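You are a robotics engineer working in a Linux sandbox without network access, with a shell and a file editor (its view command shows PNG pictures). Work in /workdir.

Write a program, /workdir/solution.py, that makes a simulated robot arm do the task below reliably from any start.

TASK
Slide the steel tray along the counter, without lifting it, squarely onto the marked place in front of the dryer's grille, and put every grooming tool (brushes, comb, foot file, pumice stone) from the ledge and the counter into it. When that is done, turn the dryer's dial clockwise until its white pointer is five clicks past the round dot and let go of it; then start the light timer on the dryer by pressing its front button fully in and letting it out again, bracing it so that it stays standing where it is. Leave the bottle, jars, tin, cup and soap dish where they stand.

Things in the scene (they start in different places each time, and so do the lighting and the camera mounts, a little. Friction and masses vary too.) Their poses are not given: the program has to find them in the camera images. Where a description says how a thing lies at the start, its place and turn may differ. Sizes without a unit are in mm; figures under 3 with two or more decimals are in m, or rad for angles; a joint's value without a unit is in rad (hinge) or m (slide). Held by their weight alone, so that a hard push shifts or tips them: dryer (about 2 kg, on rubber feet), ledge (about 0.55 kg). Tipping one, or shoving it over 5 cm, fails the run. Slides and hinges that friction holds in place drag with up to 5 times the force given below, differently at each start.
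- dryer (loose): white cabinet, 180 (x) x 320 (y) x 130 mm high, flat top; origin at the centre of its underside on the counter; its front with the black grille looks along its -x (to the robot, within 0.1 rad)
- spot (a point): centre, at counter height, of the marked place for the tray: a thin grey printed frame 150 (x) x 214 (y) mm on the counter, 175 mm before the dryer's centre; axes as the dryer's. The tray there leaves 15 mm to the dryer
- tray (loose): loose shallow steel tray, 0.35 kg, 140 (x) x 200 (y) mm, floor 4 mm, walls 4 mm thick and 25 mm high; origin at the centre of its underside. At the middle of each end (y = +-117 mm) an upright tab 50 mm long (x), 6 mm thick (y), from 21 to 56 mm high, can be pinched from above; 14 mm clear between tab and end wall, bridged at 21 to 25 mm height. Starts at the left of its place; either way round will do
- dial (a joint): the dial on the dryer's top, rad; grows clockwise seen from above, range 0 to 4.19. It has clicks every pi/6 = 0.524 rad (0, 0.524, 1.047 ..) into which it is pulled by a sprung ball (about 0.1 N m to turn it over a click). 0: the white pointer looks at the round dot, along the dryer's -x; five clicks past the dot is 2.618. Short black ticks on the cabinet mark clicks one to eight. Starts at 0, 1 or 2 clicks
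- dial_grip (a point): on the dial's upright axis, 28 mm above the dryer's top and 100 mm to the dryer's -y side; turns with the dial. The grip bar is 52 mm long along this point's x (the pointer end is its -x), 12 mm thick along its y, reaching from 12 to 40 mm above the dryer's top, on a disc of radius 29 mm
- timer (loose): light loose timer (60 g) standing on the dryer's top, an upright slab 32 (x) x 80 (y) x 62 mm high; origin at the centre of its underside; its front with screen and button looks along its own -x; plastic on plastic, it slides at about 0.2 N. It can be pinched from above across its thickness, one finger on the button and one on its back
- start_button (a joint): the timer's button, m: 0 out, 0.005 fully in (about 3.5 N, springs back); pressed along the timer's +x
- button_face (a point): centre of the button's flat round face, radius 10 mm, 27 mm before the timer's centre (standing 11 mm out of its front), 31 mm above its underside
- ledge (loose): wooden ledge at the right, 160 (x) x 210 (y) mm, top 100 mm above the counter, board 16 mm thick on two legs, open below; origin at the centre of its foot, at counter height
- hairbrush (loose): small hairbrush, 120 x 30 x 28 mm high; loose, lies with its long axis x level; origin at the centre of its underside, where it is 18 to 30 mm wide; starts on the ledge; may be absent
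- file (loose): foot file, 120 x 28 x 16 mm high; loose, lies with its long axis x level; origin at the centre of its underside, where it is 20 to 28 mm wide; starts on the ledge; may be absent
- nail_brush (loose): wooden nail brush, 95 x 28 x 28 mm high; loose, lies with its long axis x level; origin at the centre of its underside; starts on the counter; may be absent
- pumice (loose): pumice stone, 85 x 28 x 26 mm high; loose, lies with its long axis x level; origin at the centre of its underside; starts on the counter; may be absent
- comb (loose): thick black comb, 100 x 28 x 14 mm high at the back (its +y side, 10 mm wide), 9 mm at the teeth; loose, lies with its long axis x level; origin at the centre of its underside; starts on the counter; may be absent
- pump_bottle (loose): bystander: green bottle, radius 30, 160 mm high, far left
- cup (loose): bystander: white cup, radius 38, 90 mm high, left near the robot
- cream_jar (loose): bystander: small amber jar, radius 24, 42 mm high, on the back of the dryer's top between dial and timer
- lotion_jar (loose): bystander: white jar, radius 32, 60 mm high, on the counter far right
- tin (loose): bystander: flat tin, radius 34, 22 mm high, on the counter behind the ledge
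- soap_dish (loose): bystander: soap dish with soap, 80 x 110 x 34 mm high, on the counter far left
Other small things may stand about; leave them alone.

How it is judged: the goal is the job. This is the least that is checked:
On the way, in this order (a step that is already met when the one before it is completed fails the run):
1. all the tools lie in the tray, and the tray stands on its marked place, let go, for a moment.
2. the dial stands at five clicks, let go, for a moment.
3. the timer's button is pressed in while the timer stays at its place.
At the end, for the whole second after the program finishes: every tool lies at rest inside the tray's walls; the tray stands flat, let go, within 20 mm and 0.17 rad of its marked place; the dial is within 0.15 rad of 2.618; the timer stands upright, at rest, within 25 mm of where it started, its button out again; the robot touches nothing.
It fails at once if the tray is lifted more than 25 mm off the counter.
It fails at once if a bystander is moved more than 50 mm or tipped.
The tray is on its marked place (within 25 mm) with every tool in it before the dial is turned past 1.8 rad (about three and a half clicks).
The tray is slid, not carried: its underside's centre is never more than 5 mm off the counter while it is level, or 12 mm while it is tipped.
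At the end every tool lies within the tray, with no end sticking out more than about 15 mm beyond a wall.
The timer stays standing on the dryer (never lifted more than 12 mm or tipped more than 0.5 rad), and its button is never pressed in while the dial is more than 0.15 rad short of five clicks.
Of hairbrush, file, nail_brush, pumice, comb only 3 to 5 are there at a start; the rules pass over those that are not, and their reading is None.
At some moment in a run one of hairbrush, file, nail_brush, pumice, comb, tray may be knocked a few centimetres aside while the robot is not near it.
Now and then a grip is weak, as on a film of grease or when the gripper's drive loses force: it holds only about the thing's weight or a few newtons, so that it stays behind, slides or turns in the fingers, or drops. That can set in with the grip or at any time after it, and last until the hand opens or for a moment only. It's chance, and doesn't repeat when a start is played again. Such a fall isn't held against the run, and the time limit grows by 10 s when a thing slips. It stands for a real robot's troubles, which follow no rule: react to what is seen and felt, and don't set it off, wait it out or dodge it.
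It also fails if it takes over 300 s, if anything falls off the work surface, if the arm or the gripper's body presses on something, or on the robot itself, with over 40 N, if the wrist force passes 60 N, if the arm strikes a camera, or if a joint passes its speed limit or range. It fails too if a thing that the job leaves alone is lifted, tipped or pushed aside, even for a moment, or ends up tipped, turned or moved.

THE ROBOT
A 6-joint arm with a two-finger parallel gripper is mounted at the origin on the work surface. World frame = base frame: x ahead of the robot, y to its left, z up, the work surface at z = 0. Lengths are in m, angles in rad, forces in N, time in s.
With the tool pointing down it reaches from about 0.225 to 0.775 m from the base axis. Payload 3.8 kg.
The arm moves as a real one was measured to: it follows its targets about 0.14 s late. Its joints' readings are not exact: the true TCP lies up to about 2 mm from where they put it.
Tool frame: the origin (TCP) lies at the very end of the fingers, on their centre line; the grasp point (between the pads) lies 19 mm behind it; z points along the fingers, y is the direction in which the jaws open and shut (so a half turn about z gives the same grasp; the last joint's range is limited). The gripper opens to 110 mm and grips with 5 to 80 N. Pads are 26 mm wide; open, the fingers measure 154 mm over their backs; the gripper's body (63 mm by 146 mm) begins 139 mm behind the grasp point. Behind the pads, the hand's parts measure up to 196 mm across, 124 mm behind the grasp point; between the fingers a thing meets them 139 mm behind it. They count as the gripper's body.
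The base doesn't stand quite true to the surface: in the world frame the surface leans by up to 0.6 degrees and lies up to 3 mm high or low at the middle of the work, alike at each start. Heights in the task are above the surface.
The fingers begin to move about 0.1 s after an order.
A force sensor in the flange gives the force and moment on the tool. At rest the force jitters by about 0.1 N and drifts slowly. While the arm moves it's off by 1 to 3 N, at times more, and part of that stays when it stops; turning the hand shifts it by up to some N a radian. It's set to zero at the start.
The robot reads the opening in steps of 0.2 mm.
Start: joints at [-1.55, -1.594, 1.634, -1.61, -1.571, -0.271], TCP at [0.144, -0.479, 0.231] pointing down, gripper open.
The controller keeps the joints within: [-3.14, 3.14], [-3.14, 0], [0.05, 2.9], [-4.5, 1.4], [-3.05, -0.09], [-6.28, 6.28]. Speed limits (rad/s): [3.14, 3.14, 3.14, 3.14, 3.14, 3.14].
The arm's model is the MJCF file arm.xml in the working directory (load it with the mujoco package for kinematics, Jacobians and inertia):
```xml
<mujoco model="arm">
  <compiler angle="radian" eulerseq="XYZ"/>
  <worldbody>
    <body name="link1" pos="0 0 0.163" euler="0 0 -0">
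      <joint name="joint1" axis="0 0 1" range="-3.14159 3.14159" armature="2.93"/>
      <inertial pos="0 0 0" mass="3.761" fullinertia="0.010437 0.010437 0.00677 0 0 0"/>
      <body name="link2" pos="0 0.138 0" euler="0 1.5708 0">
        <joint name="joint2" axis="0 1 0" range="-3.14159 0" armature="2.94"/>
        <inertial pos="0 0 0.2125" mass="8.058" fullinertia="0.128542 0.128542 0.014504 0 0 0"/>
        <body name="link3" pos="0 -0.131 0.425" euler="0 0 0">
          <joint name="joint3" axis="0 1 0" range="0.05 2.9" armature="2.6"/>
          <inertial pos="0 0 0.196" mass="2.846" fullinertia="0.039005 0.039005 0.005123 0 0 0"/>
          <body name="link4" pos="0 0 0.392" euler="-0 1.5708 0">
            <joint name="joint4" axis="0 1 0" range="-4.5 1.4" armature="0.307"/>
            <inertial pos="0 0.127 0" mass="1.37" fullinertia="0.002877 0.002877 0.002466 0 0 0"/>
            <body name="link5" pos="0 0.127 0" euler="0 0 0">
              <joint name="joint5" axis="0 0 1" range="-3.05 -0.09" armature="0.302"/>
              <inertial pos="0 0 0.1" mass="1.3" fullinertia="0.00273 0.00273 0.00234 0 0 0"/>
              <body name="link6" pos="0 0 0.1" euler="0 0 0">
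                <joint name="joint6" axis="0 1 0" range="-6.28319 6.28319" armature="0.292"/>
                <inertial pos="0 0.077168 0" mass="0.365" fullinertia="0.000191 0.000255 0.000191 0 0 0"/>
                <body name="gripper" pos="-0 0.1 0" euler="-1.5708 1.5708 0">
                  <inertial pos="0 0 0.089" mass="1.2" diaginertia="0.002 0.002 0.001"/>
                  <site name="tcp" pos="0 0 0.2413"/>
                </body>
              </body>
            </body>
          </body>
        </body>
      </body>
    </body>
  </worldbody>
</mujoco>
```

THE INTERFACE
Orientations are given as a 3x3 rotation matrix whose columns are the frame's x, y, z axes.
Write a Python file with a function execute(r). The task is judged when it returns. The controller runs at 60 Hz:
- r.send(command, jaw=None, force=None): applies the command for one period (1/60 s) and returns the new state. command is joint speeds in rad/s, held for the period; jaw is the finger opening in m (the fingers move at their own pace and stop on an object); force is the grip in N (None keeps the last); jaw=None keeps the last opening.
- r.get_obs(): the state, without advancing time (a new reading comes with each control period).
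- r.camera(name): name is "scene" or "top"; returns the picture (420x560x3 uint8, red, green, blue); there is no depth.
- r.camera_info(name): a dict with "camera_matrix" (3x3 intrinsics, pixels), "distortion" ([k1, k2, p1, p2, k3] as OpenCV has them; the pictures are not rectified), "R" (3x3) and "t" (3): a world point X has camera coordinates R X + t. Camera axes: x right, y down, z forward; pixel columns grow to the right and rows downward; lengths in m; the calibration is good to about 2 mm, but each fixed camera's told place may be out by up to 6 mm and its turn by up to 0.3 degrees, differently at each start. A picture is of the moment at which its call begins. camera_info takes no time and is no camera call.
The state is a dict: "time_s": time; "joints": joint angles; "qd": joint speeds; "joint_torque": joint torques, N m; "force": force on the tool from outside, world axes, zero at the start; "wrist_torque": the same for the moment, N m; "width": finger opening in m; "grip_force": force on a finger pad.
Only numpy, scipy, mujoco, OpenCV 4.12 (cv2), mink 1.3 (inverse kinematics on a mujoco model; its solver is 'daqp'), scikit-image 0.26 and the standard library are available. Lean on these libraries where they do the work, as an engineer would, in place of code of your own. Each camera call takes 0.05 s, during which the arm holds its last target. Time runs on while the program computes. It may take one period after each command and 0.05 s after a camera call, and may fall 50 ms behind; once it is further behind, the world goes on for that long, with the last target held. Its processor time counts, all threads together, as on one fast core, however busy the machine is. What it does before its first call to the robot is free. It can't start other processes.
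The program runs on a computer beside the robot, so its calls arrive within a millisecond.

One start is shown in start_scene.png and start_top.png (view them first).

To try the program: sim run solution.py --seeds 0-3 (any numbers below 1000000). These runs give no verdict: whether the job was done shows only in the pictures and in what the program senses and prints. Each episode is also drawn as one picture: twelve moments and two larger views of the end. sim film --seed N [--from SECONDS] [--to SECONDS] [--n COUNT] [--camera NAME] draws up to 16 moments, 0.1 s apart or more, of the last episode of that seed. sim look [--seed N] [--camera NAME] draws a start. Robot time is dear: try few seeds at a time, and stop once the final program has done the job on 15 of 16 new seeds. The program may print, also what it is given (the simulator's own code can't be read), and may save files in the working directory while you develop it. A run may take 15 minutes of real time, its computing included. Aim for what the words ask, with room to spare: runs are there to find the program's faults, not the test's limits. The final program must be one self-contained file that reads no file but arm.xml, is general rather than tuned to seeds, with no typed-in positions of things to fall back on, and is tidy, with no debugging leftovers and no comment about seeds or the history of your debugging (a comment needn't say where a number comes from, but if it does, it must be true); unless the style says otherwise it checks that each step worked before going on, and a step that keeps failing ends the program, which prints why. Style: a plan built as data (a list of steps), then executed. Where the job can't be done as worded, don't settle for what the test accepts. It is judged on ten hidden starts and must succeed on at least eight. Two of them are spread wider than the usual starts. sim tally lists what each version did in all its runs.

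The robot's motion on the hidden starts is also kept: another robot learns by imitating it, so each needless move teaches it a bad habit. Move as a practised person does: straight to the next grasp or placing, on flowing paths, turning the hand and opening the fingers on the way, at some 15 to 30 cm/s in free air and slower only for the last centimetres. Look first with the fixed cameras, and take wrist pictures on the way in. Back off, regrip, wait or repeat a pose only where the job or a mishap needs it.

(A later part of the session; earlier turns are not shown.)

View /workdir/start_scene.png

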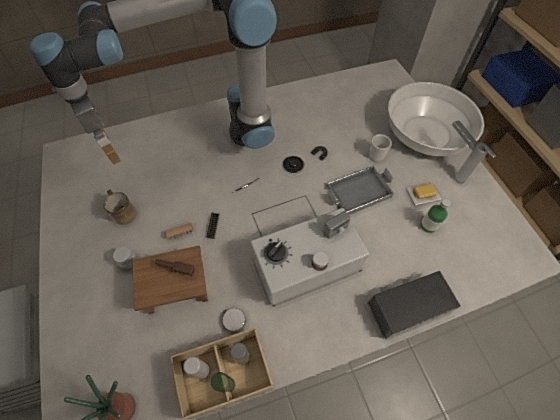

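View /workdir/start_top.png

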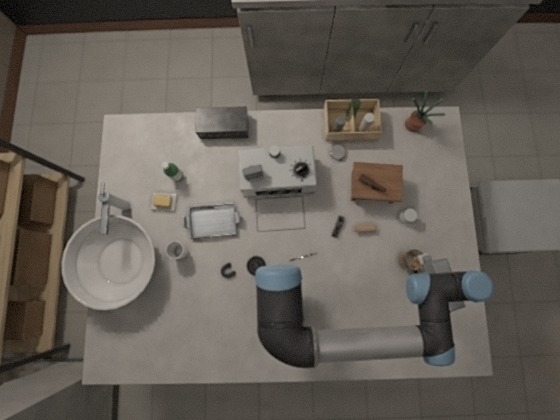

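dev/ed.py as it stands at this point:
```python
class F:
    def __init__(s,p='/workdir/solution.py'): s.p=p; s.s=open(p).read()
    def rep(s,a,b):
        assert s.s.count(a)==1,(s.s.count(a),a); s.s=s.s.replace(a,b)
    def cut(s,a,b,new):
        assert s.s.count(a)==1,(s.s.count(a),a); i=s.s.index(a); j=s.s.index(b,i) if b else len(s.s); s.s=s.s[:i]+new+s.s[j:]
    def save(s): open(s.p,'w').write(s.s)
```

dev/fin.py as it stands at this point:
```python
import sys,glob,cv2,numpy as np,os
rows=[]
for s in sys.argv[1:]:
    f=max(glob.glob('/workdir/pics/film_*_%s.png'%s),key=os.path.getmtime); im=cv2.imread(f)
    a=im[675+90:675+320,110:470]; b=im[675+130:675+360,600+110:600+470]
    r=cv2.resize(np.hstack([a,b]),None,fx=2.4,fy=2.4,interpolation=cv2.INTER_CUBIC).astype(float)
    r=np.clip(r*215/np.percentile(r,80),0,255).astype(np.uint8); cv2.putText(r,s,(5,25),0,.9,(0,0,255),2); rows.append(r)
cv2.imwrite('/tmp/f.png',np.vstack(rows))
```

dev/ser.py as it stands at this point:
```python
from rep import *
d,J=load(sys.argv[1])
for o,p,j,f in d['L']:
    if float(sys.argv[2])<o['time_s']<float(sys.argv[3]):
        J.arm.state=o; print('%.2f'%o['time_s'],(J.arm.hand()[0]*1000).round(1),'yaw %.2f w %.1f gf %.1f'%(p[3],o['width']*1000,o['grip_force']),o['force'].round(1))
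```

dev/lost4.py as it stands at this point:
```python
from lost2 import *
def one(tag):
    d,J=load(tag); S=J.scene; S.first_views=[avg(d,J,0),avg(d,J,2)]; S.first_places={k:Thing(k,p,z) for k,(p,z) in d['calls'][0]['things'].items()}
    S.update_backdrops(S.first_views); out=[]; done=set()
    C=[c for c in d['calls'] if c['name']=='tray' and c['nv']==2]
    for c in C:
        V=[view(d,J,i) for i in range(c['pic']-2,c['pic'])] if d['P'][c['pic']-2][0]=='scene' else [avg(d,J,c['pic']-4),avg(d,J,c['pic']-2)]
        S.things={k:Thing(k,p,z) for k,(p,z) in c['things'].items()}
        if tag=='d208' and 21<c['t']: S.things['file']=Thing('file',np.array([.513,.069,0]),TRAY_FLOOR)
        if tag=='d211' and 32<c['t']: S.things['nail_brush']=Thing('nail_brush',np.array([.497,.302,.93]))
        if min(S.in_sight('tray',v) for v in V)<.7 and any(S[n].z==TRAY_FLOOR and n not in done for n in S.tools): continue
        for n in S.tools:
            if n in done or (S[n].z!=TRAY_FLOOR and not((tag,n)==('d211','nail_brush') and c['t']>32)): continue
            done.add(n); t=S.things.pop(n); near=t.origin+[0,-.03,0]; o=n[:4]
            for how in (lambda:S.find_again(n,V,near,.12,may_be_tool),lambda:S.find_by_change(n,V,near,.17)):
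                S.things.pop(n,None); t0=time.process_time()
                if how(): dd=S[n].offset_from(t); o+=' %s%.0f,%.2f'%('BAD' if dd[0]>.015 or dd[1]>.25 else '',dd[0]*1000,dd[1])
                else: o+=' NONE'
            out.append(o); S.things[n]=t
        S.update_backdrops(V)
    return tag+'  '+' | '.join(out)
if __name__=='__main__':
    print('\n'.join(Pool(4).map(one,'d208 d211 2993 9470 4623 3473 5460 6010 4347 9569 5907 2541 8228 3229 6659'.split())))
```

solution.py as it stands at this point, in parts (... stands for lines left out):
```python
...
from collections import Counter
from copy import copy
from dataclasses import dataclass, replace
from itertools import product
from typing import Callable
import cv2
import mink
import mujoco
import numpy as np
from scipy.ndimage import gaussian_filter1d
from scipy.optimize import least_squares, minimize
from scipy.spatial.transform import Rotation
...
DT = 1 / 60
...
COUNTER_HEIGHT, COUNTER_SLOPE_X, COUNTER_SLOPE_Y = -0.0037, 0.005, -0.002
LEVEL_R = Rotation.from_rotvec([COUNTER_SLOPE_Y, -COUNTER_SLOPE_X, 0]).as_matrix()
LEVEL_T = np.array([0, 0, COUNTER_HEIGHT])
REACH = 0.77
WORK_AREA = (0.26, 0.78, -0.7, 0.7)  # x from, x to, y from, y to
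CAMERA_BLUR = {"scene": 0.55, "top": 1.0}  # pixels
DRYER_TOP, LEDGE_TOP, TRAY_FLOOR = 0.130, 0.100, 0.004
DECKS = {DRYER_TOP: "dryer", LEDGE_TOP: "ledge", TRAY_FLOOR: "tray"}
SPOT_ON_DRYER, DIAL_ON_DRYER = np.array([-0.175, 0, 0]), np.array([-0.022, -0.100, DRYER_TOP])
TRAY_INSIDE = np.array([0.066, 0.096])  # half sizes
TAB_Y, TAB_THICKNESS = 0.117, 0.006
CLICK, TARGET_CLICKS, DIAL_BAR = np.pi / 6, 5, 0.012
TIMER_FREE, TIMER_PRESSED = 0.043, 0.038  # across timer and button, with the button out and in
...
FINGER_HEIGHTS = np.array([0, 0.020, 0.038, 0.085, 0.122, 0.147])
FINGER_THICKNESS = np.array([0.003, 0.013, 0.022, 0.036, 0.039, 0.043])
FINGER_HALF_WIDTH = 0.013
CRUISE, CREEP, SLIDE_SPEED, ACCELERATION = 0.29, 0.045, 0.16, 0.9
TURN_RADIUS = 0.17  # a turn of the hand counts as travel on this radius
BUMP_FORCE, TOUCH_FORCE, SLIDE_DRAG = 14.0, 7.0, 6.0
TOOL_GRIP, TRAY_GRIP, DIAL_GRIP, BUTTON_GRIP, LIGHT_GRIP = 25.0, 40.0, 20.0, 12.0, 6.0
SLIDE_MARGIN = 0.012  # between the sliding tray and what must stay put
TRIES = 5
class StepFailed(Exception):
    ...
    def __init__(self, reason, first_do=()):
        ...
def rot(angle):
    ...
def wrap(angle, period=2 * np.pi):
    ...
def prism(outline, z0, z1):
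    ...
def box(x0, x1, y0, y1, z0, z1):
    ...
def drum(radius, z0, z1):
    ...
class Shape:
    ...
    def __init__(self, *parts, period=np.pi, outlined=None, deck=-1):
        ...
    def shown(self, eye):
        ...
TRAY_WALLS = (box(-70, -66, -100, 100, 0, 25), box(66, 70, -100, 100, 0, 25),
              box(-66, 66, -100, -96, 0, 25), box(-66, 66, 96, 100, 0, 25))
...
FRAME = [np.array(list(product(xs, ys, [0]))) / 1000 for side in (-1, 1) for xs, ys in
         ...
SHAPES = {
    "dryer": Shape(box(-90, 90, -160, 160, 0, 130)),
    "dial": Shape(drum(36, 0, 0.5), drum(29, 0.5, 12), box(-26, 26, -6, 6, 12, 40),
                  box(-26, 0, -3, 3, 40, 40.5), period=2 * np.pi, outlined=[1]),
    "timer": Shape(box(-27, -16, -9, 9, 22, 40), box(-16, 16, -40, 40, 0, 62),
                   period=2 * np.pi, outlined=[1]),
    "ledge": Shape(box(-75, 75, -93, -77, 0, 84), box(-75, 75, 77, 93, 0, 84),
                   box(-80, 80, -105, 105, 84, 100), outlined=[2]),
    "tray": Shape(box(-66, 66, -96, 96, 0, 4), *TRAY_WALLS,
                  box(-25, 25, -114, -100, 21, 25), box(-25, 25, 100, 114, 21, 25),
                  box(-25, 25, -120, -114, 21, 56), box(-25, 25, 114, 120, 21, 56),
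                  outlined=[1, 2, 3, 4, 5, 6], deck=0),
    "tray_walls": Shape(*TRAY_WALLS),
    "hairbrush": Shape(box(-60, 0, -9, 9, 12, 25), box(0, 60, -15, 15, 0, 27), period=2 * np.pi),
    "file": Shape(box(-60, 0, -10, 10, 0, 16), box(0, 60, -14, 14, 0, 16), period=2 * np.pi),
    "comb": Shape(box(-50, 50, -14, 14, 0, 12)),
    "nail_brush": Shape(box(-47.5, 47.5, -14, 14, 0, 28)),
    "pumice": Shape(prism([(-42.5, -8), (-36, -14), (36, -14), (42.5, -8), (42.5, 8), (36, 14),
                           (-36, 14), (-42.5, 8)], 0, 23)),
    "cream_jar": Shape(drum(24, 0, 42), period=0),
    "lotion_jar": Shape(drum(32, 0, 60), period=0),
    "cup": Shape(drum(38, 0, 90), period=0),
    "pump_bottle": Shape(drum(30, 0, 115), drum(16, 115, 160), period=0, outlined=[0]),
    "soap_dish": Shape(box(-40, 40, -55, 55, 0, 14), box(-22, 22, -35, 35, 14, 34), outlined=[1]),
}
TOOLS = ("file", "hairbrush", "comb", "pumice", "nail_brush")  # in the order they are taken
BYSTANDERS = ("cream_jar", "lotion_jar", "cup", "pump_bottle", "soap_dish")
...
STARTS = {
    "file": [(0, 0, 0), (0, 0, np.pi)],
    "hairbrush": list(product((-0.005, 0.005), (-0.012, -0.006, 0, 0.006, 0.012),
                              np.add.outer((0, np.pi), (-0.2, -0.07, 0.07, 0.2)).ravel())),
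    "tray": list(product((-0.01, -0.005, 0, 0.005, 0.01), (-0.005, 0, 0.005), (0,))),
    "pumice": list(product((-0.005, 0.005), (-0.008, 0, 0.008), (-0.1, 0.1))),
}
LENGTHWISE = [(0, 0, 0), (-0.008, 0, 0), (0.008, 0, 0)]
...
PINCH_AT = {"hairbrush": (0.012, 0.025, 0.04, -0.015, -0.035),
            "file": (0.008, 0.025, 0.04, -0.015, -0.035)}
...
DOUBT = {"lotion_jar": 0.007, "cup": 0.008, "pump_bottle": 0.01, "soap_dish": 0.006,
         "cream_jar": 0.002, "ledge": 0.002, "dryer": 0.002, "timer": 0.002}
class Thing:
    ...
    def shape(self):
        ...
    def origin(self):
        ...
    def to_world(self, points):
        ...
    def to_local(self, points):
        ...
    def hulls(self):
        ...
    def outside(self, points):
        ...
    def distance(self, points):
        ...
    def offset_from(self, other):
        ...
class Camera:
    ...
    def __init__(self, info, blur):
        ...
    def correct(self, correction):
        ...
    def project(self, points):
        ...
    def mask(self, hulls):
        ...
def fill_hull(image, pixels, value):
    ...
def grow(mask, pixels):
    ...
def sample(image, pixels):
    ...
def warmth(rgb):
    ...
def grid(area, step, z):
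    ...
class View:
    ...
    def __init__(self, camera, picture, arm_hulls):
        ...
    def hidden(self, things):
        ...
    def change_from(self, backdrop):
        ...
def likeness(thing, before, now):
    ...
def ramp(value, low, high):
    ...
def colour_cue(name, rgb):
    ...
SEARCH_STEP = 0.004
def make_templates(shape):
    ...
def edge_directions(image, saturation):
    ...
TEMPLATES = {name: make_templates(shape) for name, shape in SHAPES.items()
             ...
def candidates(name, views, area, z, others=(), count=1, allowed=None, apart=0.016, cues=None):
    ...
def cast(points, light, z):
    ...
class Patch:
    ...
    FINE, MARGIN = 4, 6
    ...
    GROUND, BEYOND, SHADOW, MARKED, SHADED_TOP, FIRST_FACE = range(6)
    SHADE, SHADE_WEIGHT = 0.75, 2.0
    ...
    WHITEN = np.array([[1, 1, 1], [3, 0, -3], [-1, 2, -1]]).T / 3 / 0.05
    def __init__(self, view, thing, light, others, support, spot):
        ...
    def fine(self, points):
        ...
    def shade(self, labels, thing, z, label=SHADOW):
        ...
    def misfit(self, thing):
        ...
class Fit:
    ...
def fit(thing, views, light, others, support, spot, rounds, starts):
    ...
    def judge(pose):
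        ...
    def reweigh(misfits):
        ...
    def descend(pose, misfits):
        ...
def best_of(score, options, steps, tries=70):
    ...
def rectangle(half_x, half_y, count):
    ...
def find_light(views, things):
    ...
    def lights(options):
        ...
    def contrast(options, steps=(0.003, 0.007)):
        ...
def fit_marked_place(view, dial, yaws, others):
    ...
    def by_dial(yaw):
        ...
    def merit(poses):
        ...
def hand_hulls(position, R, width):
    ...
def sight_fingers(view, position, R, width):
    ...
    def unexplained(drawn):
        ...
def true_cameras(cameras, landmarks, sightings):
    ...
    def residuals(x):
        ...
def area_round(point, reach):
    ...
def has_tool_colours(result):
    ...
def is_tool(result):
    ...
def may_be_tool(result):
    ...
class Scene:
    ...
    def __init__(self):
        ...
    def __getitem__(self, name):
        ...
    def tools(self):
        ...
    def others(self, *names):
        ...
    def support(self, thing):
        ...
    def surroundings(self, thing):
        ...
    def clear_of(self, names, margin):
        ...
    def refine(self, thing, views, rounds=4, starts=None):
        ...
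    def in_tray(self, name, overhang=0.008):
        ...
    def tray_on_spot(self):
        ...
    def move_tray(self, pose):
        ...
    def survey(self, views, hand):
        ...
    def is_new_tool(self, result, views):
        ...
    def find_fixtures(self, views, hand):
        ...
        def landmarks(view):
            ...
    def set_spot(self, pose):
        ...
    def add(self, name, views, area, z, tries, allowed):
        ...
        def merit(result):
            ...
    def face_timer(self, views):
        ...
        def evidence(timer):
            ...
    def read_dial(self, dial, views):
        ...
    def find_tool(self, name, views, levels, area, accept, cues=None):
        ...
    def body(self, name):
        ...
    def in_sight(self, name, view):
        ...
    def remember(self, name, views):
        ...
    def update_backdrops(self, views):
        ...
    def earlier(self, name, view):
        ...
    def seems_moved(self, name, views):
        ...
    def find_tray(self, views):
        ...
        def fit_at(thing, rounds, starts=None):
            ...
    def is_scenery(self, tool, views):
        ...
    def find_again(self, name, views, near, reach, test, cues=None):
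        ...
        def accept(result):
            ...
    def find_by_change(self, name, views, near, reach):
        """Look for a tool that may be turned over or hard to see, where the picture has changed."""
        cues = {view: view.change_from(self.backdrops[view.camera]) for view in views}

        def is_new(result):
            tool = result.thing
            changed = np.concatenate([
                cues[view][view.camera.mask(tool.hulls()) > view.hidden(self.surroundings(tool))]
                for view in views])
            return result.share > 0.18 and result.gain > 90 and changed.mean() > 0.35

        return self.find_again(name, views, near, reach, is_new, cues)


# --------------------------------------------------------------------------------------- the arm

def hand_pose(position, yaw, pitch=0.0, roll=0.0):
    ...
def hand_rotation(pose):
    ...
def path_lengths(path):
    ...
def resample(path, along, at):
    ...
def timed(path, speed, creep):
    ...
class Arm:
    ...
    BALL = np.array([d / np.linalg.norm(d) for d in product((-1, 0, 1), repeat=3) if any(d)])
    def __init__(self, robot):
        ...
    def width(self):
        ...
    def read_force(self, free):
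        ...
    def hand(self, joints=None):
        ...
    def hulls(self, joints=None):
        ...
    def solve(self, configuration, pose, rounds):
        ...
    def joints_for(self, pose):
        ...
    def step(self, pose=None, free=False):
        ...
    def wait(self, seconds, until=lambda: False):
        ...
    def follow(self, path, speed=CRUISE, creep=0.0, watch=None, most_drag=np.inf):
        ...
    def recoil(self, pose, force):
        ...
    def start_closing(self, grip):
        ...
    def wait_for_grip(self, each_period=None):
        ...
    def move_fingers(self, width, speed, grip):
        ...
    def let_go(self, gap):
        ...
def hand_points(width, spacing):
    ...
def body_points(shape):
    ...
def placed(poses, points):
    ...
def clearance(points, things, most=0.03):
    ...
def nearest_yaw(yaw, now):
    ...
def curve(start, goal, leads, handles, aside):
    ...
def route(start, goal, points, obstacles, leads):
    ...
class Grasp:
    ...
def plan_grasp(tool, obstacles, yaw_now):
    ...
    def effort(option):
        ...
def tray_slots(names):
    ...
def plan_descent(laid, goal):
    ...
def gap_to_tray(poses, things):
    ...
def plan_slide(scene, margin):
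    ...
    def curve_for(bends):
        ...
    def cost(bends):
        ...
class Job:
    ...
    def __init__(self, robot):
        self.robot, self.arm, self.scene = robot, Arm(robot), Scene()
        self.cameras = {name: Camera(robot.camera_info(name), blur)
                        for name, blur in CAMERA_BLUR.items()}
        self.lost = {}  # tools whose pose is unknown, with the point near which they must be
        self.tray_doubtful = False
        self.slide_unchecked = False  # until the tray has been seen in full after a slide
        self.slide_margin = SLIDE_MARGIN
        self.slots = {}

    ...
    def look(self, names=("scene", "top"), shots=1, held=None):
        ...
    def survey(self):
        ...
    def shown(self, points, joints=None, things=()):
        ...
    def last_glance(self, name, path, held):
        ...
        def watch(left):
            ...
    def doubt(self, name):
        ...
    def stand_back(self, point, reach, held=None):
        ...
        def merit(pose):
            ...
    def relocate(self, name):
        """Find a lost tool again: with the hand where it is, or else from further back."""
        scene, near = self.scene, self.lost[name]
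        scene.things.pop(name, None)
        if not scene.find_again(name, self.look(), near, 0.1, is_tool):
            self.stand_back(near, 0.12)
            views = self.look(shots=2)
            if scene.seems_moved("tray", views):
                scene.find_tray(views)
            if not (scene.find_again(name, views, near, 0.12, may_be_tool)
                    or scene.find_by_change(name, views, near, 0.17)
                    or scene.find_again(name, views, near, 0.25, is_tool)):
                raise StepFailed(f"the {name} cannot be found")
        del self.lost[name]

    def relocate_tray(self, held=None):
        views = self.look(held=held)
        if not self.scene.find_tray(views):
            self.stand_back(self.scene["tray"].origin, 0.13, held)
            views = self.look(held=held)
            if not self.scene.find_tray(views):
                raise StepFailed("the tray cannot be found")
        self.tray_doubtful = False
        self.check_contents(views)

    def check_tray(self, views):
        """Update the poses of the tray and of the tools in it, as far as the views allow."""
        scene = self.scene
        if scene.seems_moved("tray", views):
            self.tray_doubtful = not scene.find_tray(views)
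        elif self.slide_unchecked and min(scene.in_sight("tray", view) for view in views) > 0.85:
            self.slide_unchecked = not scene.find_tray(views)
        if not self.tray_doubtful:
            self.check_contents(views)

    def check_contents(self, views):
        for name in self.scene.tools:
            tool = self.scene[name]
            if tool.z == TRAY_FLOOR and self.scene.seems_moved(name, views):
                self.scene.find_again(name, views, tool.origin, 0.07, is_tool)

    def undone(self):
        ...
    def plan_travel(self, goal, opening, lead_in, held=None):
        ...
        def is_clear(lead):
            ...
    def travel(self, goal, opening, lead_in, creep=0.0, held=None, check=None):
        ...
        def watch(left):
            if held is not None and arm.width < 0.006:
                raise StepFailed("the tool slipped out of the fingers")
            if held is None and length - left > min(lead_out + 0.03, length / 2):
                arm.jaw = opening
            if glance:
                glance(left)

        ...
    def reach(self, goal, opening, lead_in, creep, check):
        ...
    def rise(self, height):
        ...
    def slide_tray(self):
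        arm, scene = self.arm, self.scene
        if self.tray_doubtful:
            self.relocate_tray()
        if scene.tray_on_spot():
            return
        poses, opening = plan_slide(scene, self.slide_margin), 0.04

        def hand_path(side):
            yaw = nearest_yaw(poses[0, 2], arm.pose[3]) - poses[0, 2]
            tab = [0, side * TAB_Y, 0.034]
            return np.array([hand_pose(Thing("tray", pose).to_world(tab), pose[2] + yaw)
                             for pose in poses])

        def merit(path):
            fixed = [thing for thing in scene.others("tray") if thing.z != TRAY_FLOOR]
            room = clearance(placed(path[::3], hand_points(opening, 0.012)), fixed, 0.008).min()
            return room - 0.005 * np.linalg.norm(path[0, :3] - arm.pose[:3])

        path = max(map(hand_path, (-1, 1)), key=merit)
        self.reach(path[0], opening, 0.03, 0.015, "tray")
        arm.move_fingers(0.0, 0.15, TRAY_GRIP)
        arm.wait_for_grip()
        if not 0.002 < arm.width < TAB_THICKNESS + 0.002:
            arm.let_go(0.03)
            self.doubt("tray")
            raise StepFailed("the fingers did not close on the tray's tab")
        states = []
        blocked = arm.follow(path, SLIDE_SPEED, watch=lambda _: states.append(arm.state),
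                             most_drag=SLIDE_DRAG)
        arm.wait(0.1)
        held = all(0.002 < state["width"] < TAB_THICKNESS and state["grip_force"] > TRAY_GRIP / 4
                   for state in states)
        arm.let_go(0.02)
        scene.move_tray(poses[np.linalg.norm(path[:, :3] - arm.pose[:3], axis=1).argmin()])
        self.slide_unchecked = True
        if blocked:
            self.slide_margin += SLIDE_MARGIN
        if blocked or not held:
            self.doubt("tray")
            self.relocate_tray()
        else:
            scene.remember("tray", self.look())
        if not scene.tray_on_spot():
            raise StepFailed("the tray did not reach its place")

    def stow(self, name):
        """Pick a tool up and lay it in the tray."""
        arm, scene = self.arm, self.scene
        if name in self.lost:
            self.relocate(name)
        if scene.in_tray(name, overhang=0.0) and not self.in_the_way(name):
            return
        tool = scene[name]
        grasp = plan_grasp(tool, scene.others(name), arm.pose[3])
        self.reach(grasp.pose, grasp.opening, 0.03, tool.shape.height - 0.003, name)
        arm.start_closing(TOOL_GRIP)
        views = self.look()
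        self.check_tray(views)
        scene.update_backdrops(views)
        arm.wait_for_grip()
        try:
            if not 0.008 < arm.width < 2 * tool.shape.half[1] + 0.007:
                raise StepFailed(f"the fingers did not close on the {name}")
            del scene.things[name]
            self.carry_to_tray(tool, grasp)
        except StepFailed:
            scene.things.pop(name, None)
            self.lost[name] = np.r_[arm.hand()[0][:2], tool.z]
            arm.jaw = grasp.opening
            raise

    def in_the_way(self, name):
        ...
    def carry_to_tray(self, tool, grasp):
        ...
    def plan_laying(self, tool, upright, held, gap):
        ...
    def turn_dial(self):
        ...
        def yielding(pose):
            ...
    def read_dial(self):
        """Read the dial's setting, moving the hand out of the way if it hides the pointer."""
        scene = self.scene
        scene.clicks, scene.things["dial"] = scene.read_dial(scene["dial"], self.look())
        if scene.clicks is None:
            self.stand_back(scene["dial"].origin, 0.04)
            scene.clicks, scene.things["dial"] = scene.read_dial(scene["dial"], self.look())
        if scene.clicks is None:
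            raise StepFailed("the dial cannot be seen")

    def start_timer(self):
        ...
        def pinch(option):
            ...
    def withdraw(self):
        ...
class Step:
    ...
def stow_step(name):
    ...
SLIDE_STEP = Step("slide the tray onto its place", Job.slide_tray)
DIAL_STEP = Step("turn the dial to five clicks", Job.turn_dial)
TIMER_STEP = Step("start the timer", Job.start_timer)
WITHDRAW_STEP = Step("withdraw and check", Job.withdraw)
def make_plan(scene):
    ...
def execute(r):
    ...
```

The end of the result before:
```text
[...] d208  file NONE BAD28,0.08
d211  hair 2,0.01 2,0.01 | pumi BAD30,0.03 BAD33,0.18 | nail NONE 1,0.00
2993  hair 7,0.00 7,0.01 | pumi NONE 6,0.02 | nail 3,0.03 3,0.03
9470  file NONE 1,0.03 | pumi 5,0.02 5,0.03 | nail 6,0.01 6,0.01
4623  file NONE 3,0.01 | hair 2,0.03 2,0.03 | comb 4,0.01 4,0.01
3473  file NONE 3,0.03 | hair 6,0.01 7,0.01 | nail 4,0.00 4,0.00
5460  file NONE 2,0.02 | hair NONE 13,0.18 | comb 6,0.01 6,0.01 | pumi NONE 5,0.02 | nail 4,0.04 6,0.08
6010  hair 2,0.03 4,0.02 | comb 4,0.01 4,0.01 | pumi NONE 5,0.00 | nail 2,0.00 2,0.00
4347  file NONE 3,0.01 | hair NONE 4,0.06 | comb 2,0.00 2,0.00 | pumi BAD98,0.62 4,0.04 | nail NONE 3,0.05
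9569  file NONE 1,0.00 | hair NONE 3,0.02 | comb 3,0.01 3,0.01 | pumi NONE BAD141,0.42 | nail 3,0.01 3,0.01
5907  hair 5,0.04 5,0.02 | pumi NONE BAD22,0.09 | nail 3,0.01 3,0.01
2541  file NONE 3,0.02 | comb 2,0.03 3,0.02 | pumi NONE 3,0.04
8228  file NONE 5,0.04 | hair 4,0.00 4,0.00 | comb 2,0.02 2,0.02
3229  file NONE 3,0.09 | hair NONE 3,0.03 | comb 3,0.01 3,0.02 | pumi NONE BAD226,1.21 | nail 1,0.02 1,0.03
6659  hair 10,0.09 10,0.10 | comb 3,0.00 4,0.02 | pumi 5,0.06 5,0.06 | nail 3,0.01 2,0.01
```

```bash
cd /workdir && export OPENBLAS_NUM_THREADS=1 OMP_NUM_THREADS=1 PYTHONUNBUFFERED=1 && python - <<'E'
s=open('dev/lost4.py').read()
s=s.replace("            out.append(o);","""            if 'BAD' in o.split()[-1]:
                F=S[n]; r=S.refine(F,V,0); q=S.refine(t,V,4,STARTS.get(n)); print(tag,n,F.z,'found %.2f %d'%(r.share,r.gain),'true %.2f %d'%(q.share,q.gain),q.thing.offset_from(t))
                for v in V:
                    IM.append(crop(v,[F,q.thing],t.origin,50,4)); w=copy(v); w.rgb=np.dstack([v.change_from(S.backdrops[v.camera])]*3); IM.append(crop(w,[F],t.origin,50,4))
            out.append(o);""")
s=s[:s.index("if __name__")]+"IM=[]\nfor t in 'd208 9569 5907 3229'.split(): one(t)\nsheet(IM,4,'/tmp/c.png')\n"
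open('dev/lost5.py','w').write(s)
E
python dev/lost5.py
```

View /tmp/c.png

```text
d208 file 0.004 found 0.53 706 true 0.55 691 (np.float64(0.024792588320799985), np.float64(0.05817237959531174))
9569 pumice 0.0 found 0.36 756 true 0.21 187 (np.float64(0.006841174664245923), np.float64(0.07550781617188962))
5907 pumice 0.004 found 0.48 354 true 0.54 364 (np.float64(0.001005909124822008), np.float64(0.08830107771572404))
3229 pumice 0.0 found 0.44 475 true 0.46 186 (np.float64(0.0035066086178565936), np.float64(0.05016257381772915))
```

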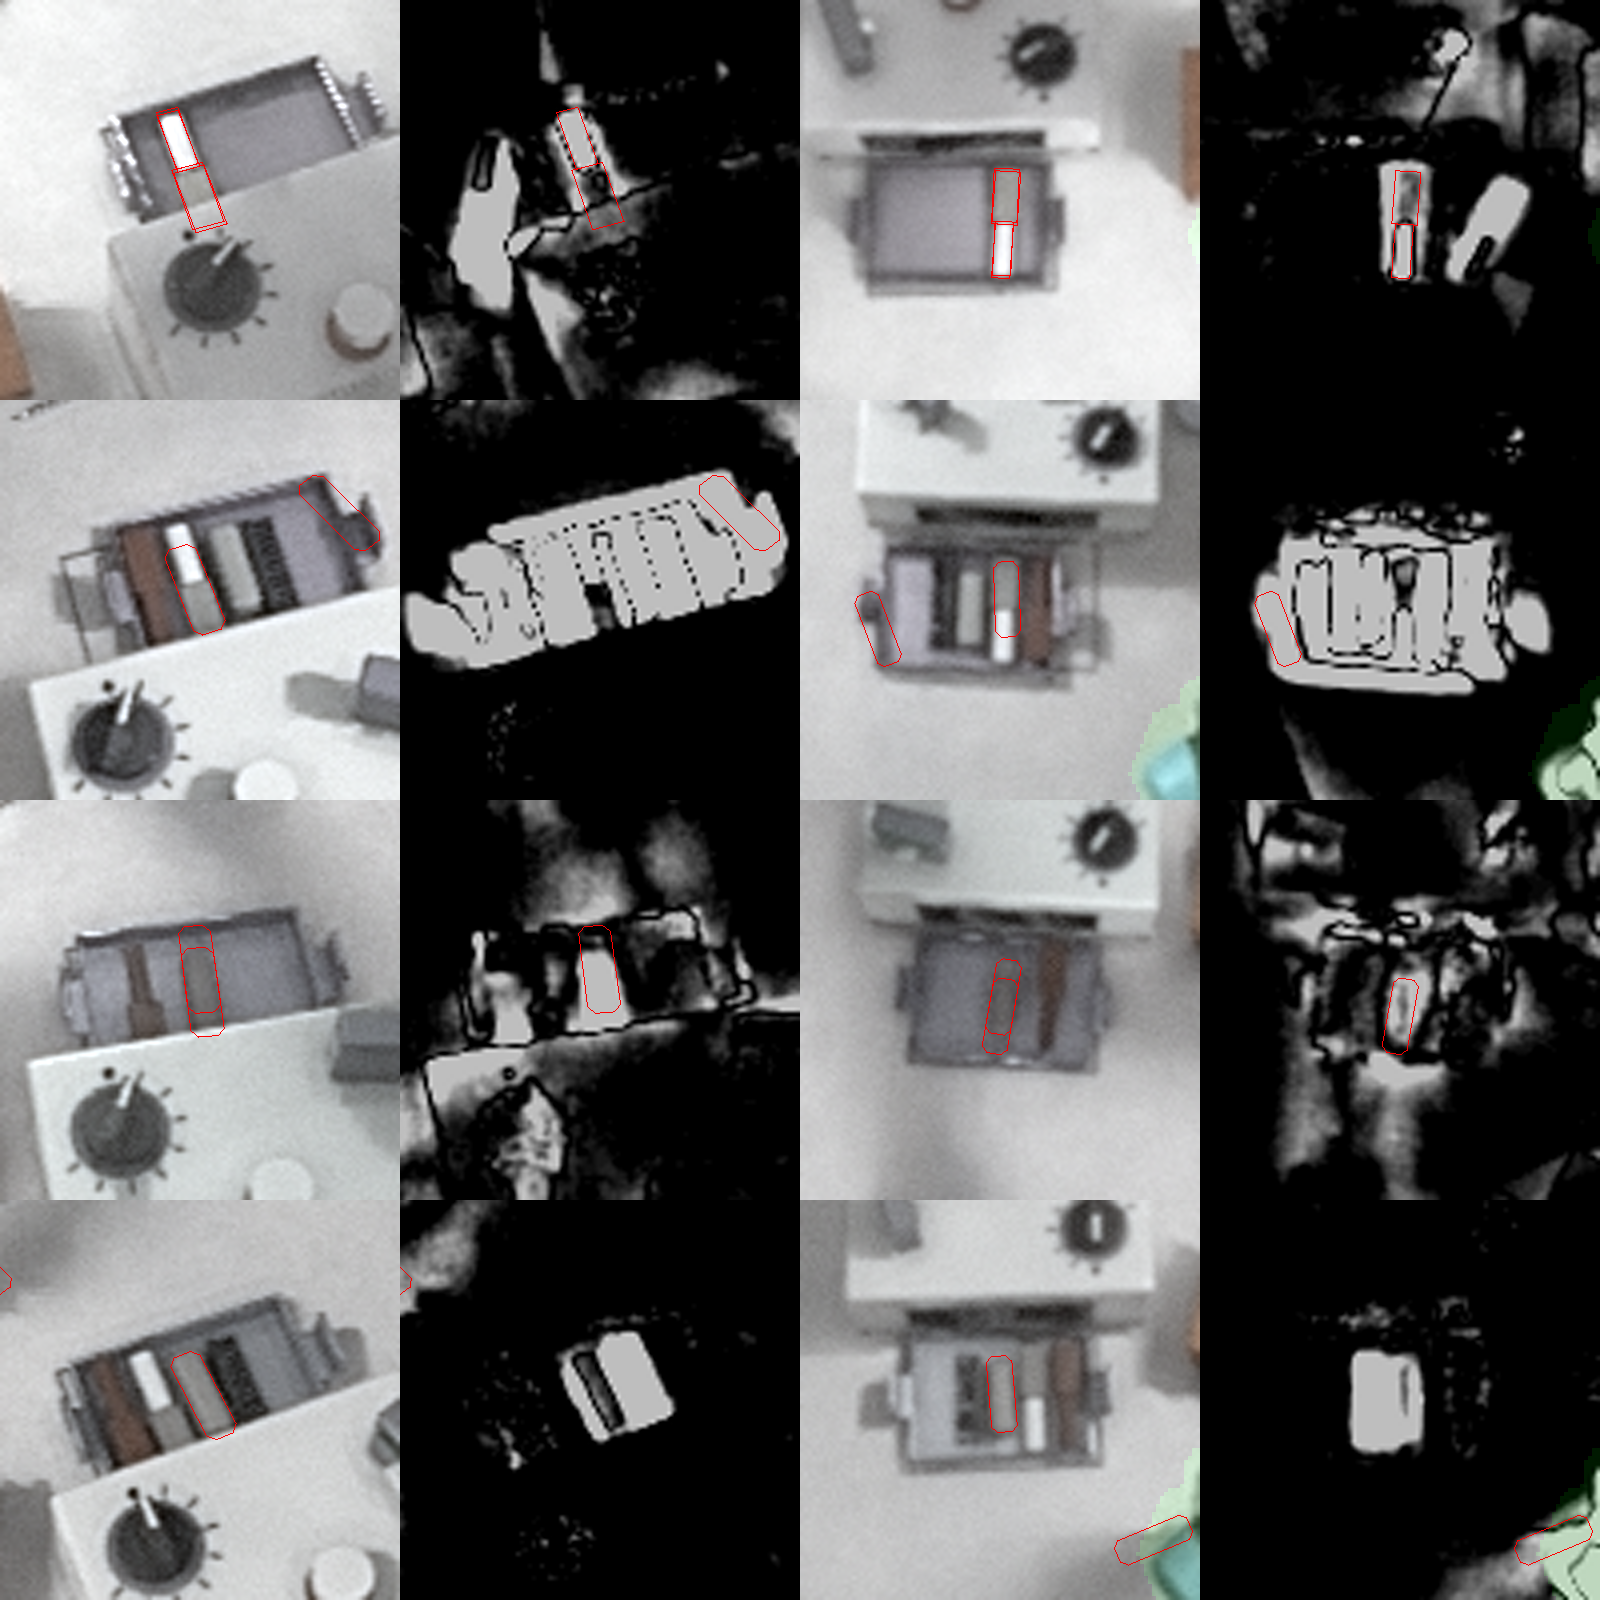

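```bash
cd /workdir/dev && export OPENBLAS_NUM_THREADS=1 OMP_NUM_THREADS=1 PYTHONUNBUFFERED=1 && cat > e23.py <<'E'
from ed import F
f=F()
f.cut('''            changed = np.concatenate([''','''        return self.find_again(name, views, near, reach, is_new''','''            seen = [cue[view.camera.mask(tool.hulls()) > view.hidden(self.surroundings(tool))]
                    for view, cue in cues.items()]
            changed = min((pixels.mean() for pixels in seen if len(pixels) > 40), default=0)
            return result.share > 0.18 and result.gain > 90 and changed > 0.35

''')
f.rep('''            if not (scene.find_again(name, views, near, 0.12, may_be_tool)
                    or scene.find_by_change(name, views, near, 0.17)
''','''            if not (scene.find_again(name, views, near, 0.12, is_tool)
                    or scene.find_by_change(name, views, near, 0.14)
                    or scene.find_again(name, views, near, 0.12, may_be_tool)
''')
f.rep('''        for name in self.scene.tools:
            tool = self.scene[name]
            if tool.z == TRAY_FLOOR and self.scene.seems_moved(name, views):
                self.scene.find_again(name, views, tool.origin, 0.07, is_tool)
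''','''        scene = self.scene
        for name in scene.tools:
            if scene[name].z == TRAY_FLOOR and scene.seems_moved(name, views):
                if not scene.find_by_change(name, views, scene[name].origin, 0.04):
                    scene.find_again(name, views, scene[name].origin, 0.07, is_tool)
''')
f.save()
E
python e23.py; cd ..; sed -i 's/near,.12,may_be_tool),lambda:S.find_by_change(n,V,near,.17)/near,.12,is_tool),lambda:S.find_by_change(n,V,near,.14)/; s/\[.513,.069,0\]/[.491,.066,0]/' dev/lost4.py; python dev/lost4.py; sim run dev/wrapd.py --seeds 208,211 2>&1 | tail -60; python dev/fin.py 208 211; mv data/d9017.pkl data/rd208b.bak; mv data/d4818.pkl data/rd211b.bak
```

View /tmp/f.png

```text
d208  file NONE 6,0.08
d211  hair 2,0.01 2,0.01 | pumi BAD30,0.03 BAD33,0.18 | nail NONE 1,0.01
2993  hair 7,0.00 7,0.01 | pumi NONE 6,0.02 | nail 3,0.03 3,0.03
9470  file NONE 1,0.03 | pumi 5,0.02 5,0.03 | nail 6,0.01 6,0.01
4623  file NONE 3,0.01 | hair 2,0.03 2,0.03 | comb 4,0.01 4,0.01
3473  file NONE 3,0.03 | hair 6,0.01 7,0.01 | nail 4,0.00 4,0.00
5460  file NONE 2,0.02 | hair NONE 13,0.18 | comb 6,0.01 6,0.01 | pumi NONE 5,0.02 | nail 4,0.04 6,0.08
6010  hair 2,0.03 4,0.02 | comb 4,0.01 4,0.01 | pumi NONE 5,0.00 | nail 2,0.00 2,0.00
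4347  file NONE 3,0.01 | hair NONE 4,0.06 | comb 2,0.00 2,0.00 | pumi BAD98,0.62 4,0.04 | nail NONE 3,0.05
9569  file NONE 1,0.00 | hair NONE 3,0.02 | comb 3,0.01 3,0.01 | pumi NONE BAD64,0.01 | nail 3,0.01 3,0.01
5907  hair 5,0.04 5,0.02 | pumi NONE BAD22,0.09 | nail 3,0.01 3,0.01
2541  file NONE 3,0.02 | comb 2,0.03 3,0.02 | pumi NONE 3,0.04
8228  file NONE 5,0.04 | hair 4,0.00 4,0.00 | comb 2,0.02 2,0.02
3229  file NONE 3,0.09 | hair NONE 3,0.03 | comb 3,0.01 3,0.02 | pumi NONE 1,0.01 | nail 1,0.02 1,0.03
6659  hair 10,0.09 10,0.10 | comb NONE 4,0.02 | pumi 5,0.06 5,0.06 | nail 3,0.01 2,0.01
seed 208: ran (48.89 s, 5.12 s of it while the program computed)
  peaks (forces smoothed over 0.04 s; joint_speed as a share of its limit): {'wrist_N': 11.63, 'joint_speed': 0.47}
  printed:
      6.9 s  done: slide the tray onto its place
       [test drop at 9.9] [ 0.498 -0.075  0.131]
     10.6 s  could not put the file in the tray: the tool slipped out of the fingers
     18.5 s  done: put the file in the tray
       [test drop at 22.6] [ 0.482 -0.087  0.133]
     23.3 s  could not put the hairbrush in the tray: the tool slipped out of the fingers
     28.0 s  done: put the hairbrush in the tray
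       [test drop at 31.0] [0.506 0.356 0.086]
     31.6 s  could not put the comb in the tray: the tool slipped out of the fingers
     35.5 s  done: put the comb in the tray
     40.9 s  done: turn the dial to five clicks
     45.3 s  done: start the timer
     47.3 s  done: withdraw and check
    log 9017
seed 211: ran (37.0 s, 5.67 s of it while the program computed)
  peaks (forces smoothed over 0.04 s; joint_speed as a share of its limit): {'wrist_N': 2.64, 'joint_speed': 0.46}
  printed:
      9.3 s  done: slide the tray onto its place
       [test drop at 12.5] [ 0.535 -0.146  0.162]
     13.1 s  could not put the hairbrush in the tray: the tool slipped out of the fingers
     18.0 s  done: put the hairbrush in the tray
       [test drop at 21.8] [ 0.448 -0.16   0.101]
     22.5 s  could not put the pumice in the tray: the tool slipped out of the fingers
     26.6 s  done: put the pumice in the tray
       [test drop at 30.1] [0.552 0.299 0.085]
     30.7 s  could not put the nail_brush in the tray: the tool slipped out of the fingers
     32.2 s  could not put the nail_brush in the tray: the nail_brush cannot be found
     32.2 s  could not put the nail_brush in the tray: the nail_brush cannot be found
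     32.2 s  could not put the nail_brush in the tray: the nail_brush cannot be found
     32.2 s  could not put the nail_brush in the tray: the nail_brush cannot be found
    Giving up after 5 tries to put the nail_brush in the tray.
    log 4818
seed 208 drawn, picture: /workdir/pics/film_198_208.png
seed 211 drawn, picture: /workdir/pics/film_198_211.png
2 run
```

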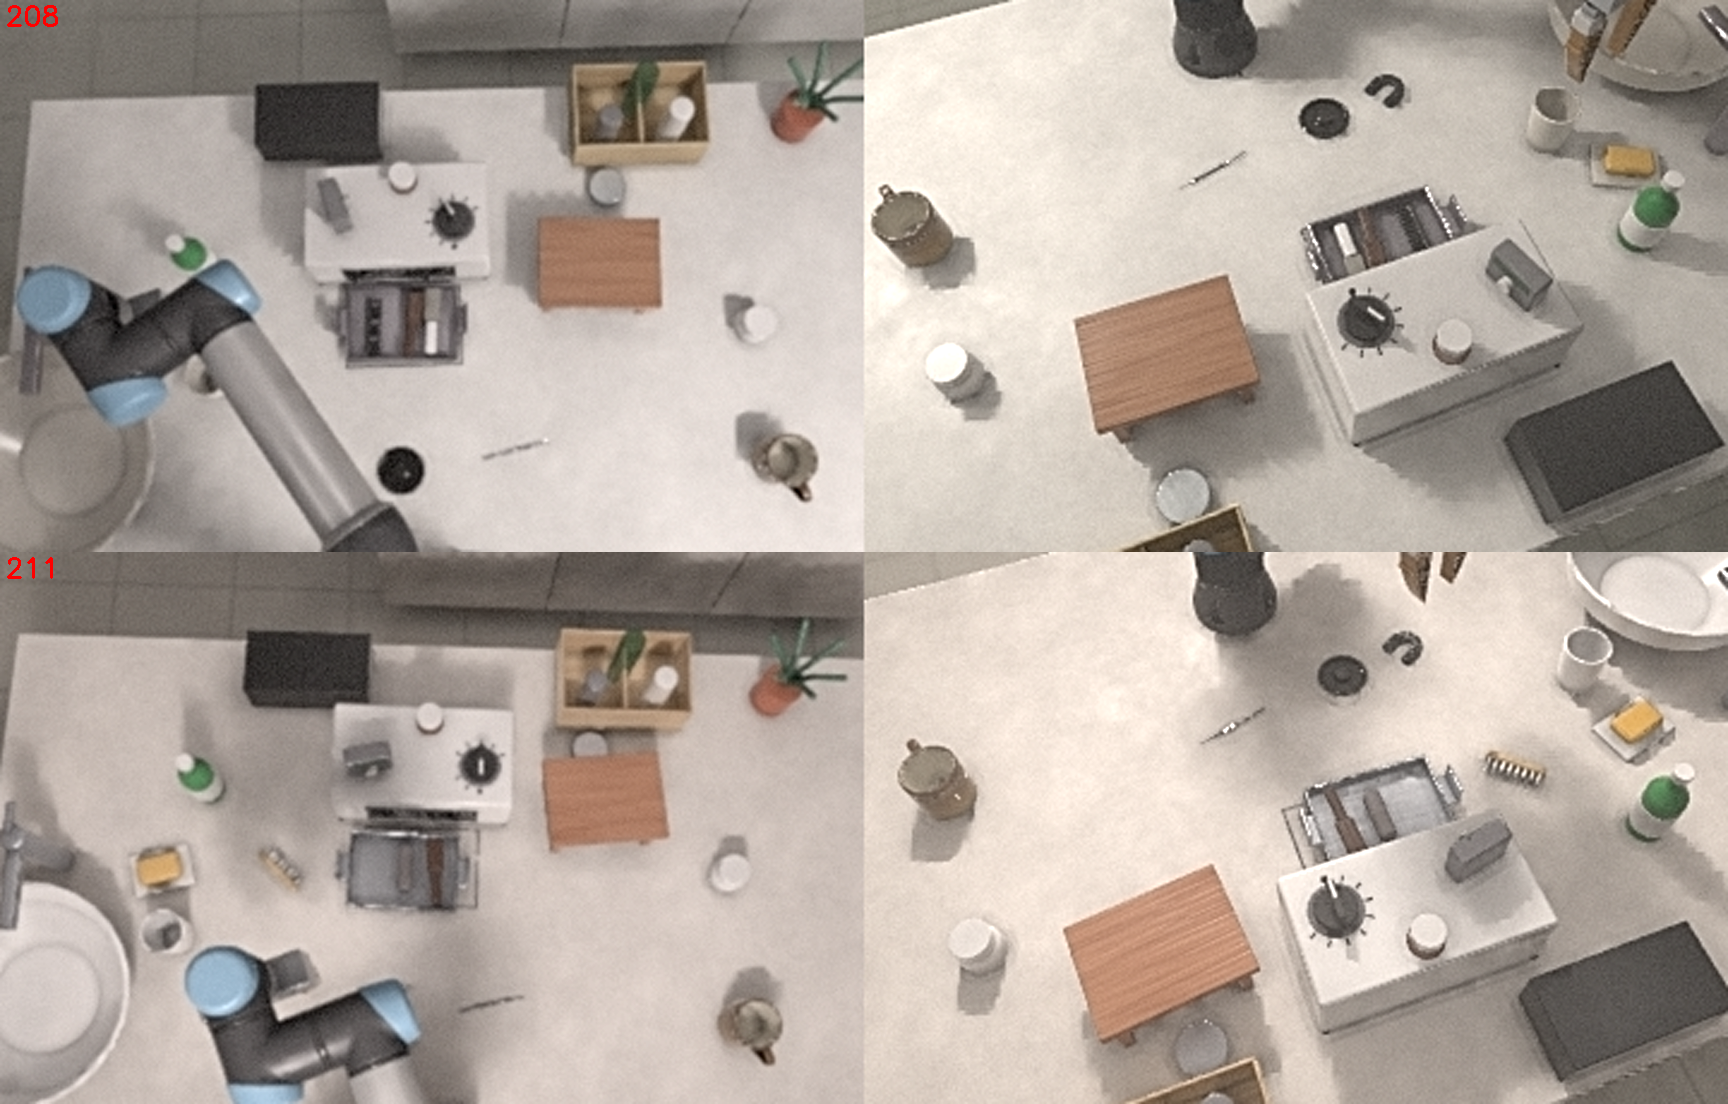

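```bash
cd /workdir/dev && export OPENBLAS_NUM_THREADS=1 OMP_NUM_THREADS=1 PYTHONUNBUFFERED=1 && cat > e24.py <<'E'
from ed import F
f=F()
f.rep('''        self.tray_doubtful = False
        self.slide_unchecked''','''        self.last_held = None  # where the fingers last pressed on a tool
        self.tray_doubtful = False
        self.slide_unchecked''')
f.rep('''                raise StepFailed("the tool slipped out of the fingers")
''','''                raise StepFailed("the tool slipped out of the fingers")
            if held is not None and arm.state["grip_force"] > 0.5:
                self.last_held = arm.hand()[0]
''')
f.rep('''        arm.wait_for_grip()
        try:
''','''        arm.wait_for_grip()
        self.last_held = tool.origin
        try:
''')
f.rep('np.r_[arm.hand()[0][:2], tool.z]','np.r_[self.last_held[:2], tool.z]')
f.rep('''                    or scene.find_again(name, views, near, 0.25, is_tool)):''','''                    or scene.find_again(name, views, near, 0.25, is_tool)
                    or scene.find_by_change(name, views, near, 0.25)):''')
f.save()
E
python e24.py; cd ..; python - <<'E'
s=open('dev/lost4.py').read()
s=s.replace("                if how(): dd","                ok=how()\n                if ok and S[n].offset_from(t)[0]>.05: IM.extend(crop(v,[S[n],S['tray']],S[n].origin,40,5) for v in V); print(S[n],S['tray'].outside(S[n].origin),S.refine(S[n],V,0))\n                if ok: dd")
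s=s[:s.index("if __name__")]+"IM=[]\none('4347')\nsheet(IM,2,'/tmp/c.png')\n"
open('dev/lost5.py','w').write(s)
E
python dev/lost5.py; python dev/ser.py d211b 29.9 30.8 | awk 'NR%2'
```

View /tmp/c.png

```text
Thing(name='pumice', pose=array([0.4294843 , 0.12937103, 0.67913283]), z=0.004) -0.02314880785570747 Fit(thing=Thing(name='pumice', pose=array([0.4294843 , 0.12937103, 0.67913283]), z=0.004), gain=np.float64(436.7506186875918), share=np.float64(0.48139493053967775), colours=array([[0.45557481, 0.45842028, 0.46317078]]), visible=np.float64(0.5686274509803921), rest=np.float64(0.6991231931032998), lightness=np.float64(0.46597306647408576))
29.92 [606.5 324.5  52.2] yaw 4.25 w 25.3 gf 25.0 [-2.4  2.5 -0.2]
29.95 [600.3 322.4  57.1] yaw 4.22 w 25.3 gf 25.0 [-2.   2.2  0.7]
29.98 [593.8 320.1  61.7] yaw 4.19 w 25.3 gf 25.0 [-3.6  4.1  1.9]
30.02 [587.2 317.4  66. ] yaw 4.16 w 25.3 gf 25.0 [-2.7  2.8 -0. ]
30.05 [580.6 314.5  70. ] yaw 4.13 w 25.3 gf 25.0 [-2.5  2.3 -0.1]
30.08 [574.2 311.3  73.7] yaw 4.09 w 25.3 gf 25.0 [-2.4  2.6  0.3]
30.12 [567.8 307.9  77.2] yaw 4.06 w 25.3 gf 25.0 [-2.6  2.3  0.8]
30.15 [561.7 304.2  80.4] yaw 4.02 w 25.3 gf 25.0 [-3.7  3.2  0.3]
30.18 [555.7 300.3  83.4] yaw 3.98 w 28.3 gf 0.4 [-3.   2.3  0.5]
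30.22 [549.9 296.2  86.3] yaw 3.95 w 29.8 gf 0.0 [-1.7  2.6  1.1]
30.25 [544.4 291.9  89. ] yaw 3.91 w 30.7 gf 0.0 [-1.8  2.8  1.5]
30.28 [539.1 287.4  91.6] yaw 3.87 w 30.9 gf 0.0 [-2.6  1.9  0.8]
30.32 [534.  282.6  94. ] yaw 3.83 w 31.1 gf 0.0 [-2.5  2.6 -0. ]
30.35 [529.2 277.6  96.2] yaw 3.79 w 29.6 gf 0.0 [-2.7  2.9  0.2]
30.38 [524.6 272.4  98.3] yaw 3.76 w 22.2 gf 0.0 [-3.2  2.2 -0.5]
30.42 [520.3 266.9 100.2] yaw 3.72 w 11.9 gf 0.0 [-2.6  1.7 -1.1]
30.45 [516.3 261.3 102. ] yaw 3.68 w 6.0 gf 0.0 [-2.6  1.  -1.5]
30.48 [512.5 255.4 103.7] yaw 3.64 w 3.0 gf 0.0 [-2.   1.4  0.2]
30.52 [509.1 249.4 105.1] yaw 3.61 w 1.5 gf 0.0 [-2.7  0.3 -1.1]
30.55 [506.  243.3 106.5] yaw 3.59 w 0.6 gf 0.0 [-3.7  1.1 -0.6]
30.58 [503.3 237.3 107.6] yaw 3.57 w 0.4 gf 0.0 [-2.2  2.   0.1]
30.62 [501.1 231.9 108.5] yaw 3.56 w 0.4 gf 0.0 [-1.8  1.4  0.4]
30.65 [499.3 227.  109.2] yaw 3.55 w 0.4 gf 0.0 [-2.   0.7  1. ]
30.68 [498.  223.  109.7] yaw 3.55 w 0.4 gf 0.0 [-2.3  1.4 -0. ]
```

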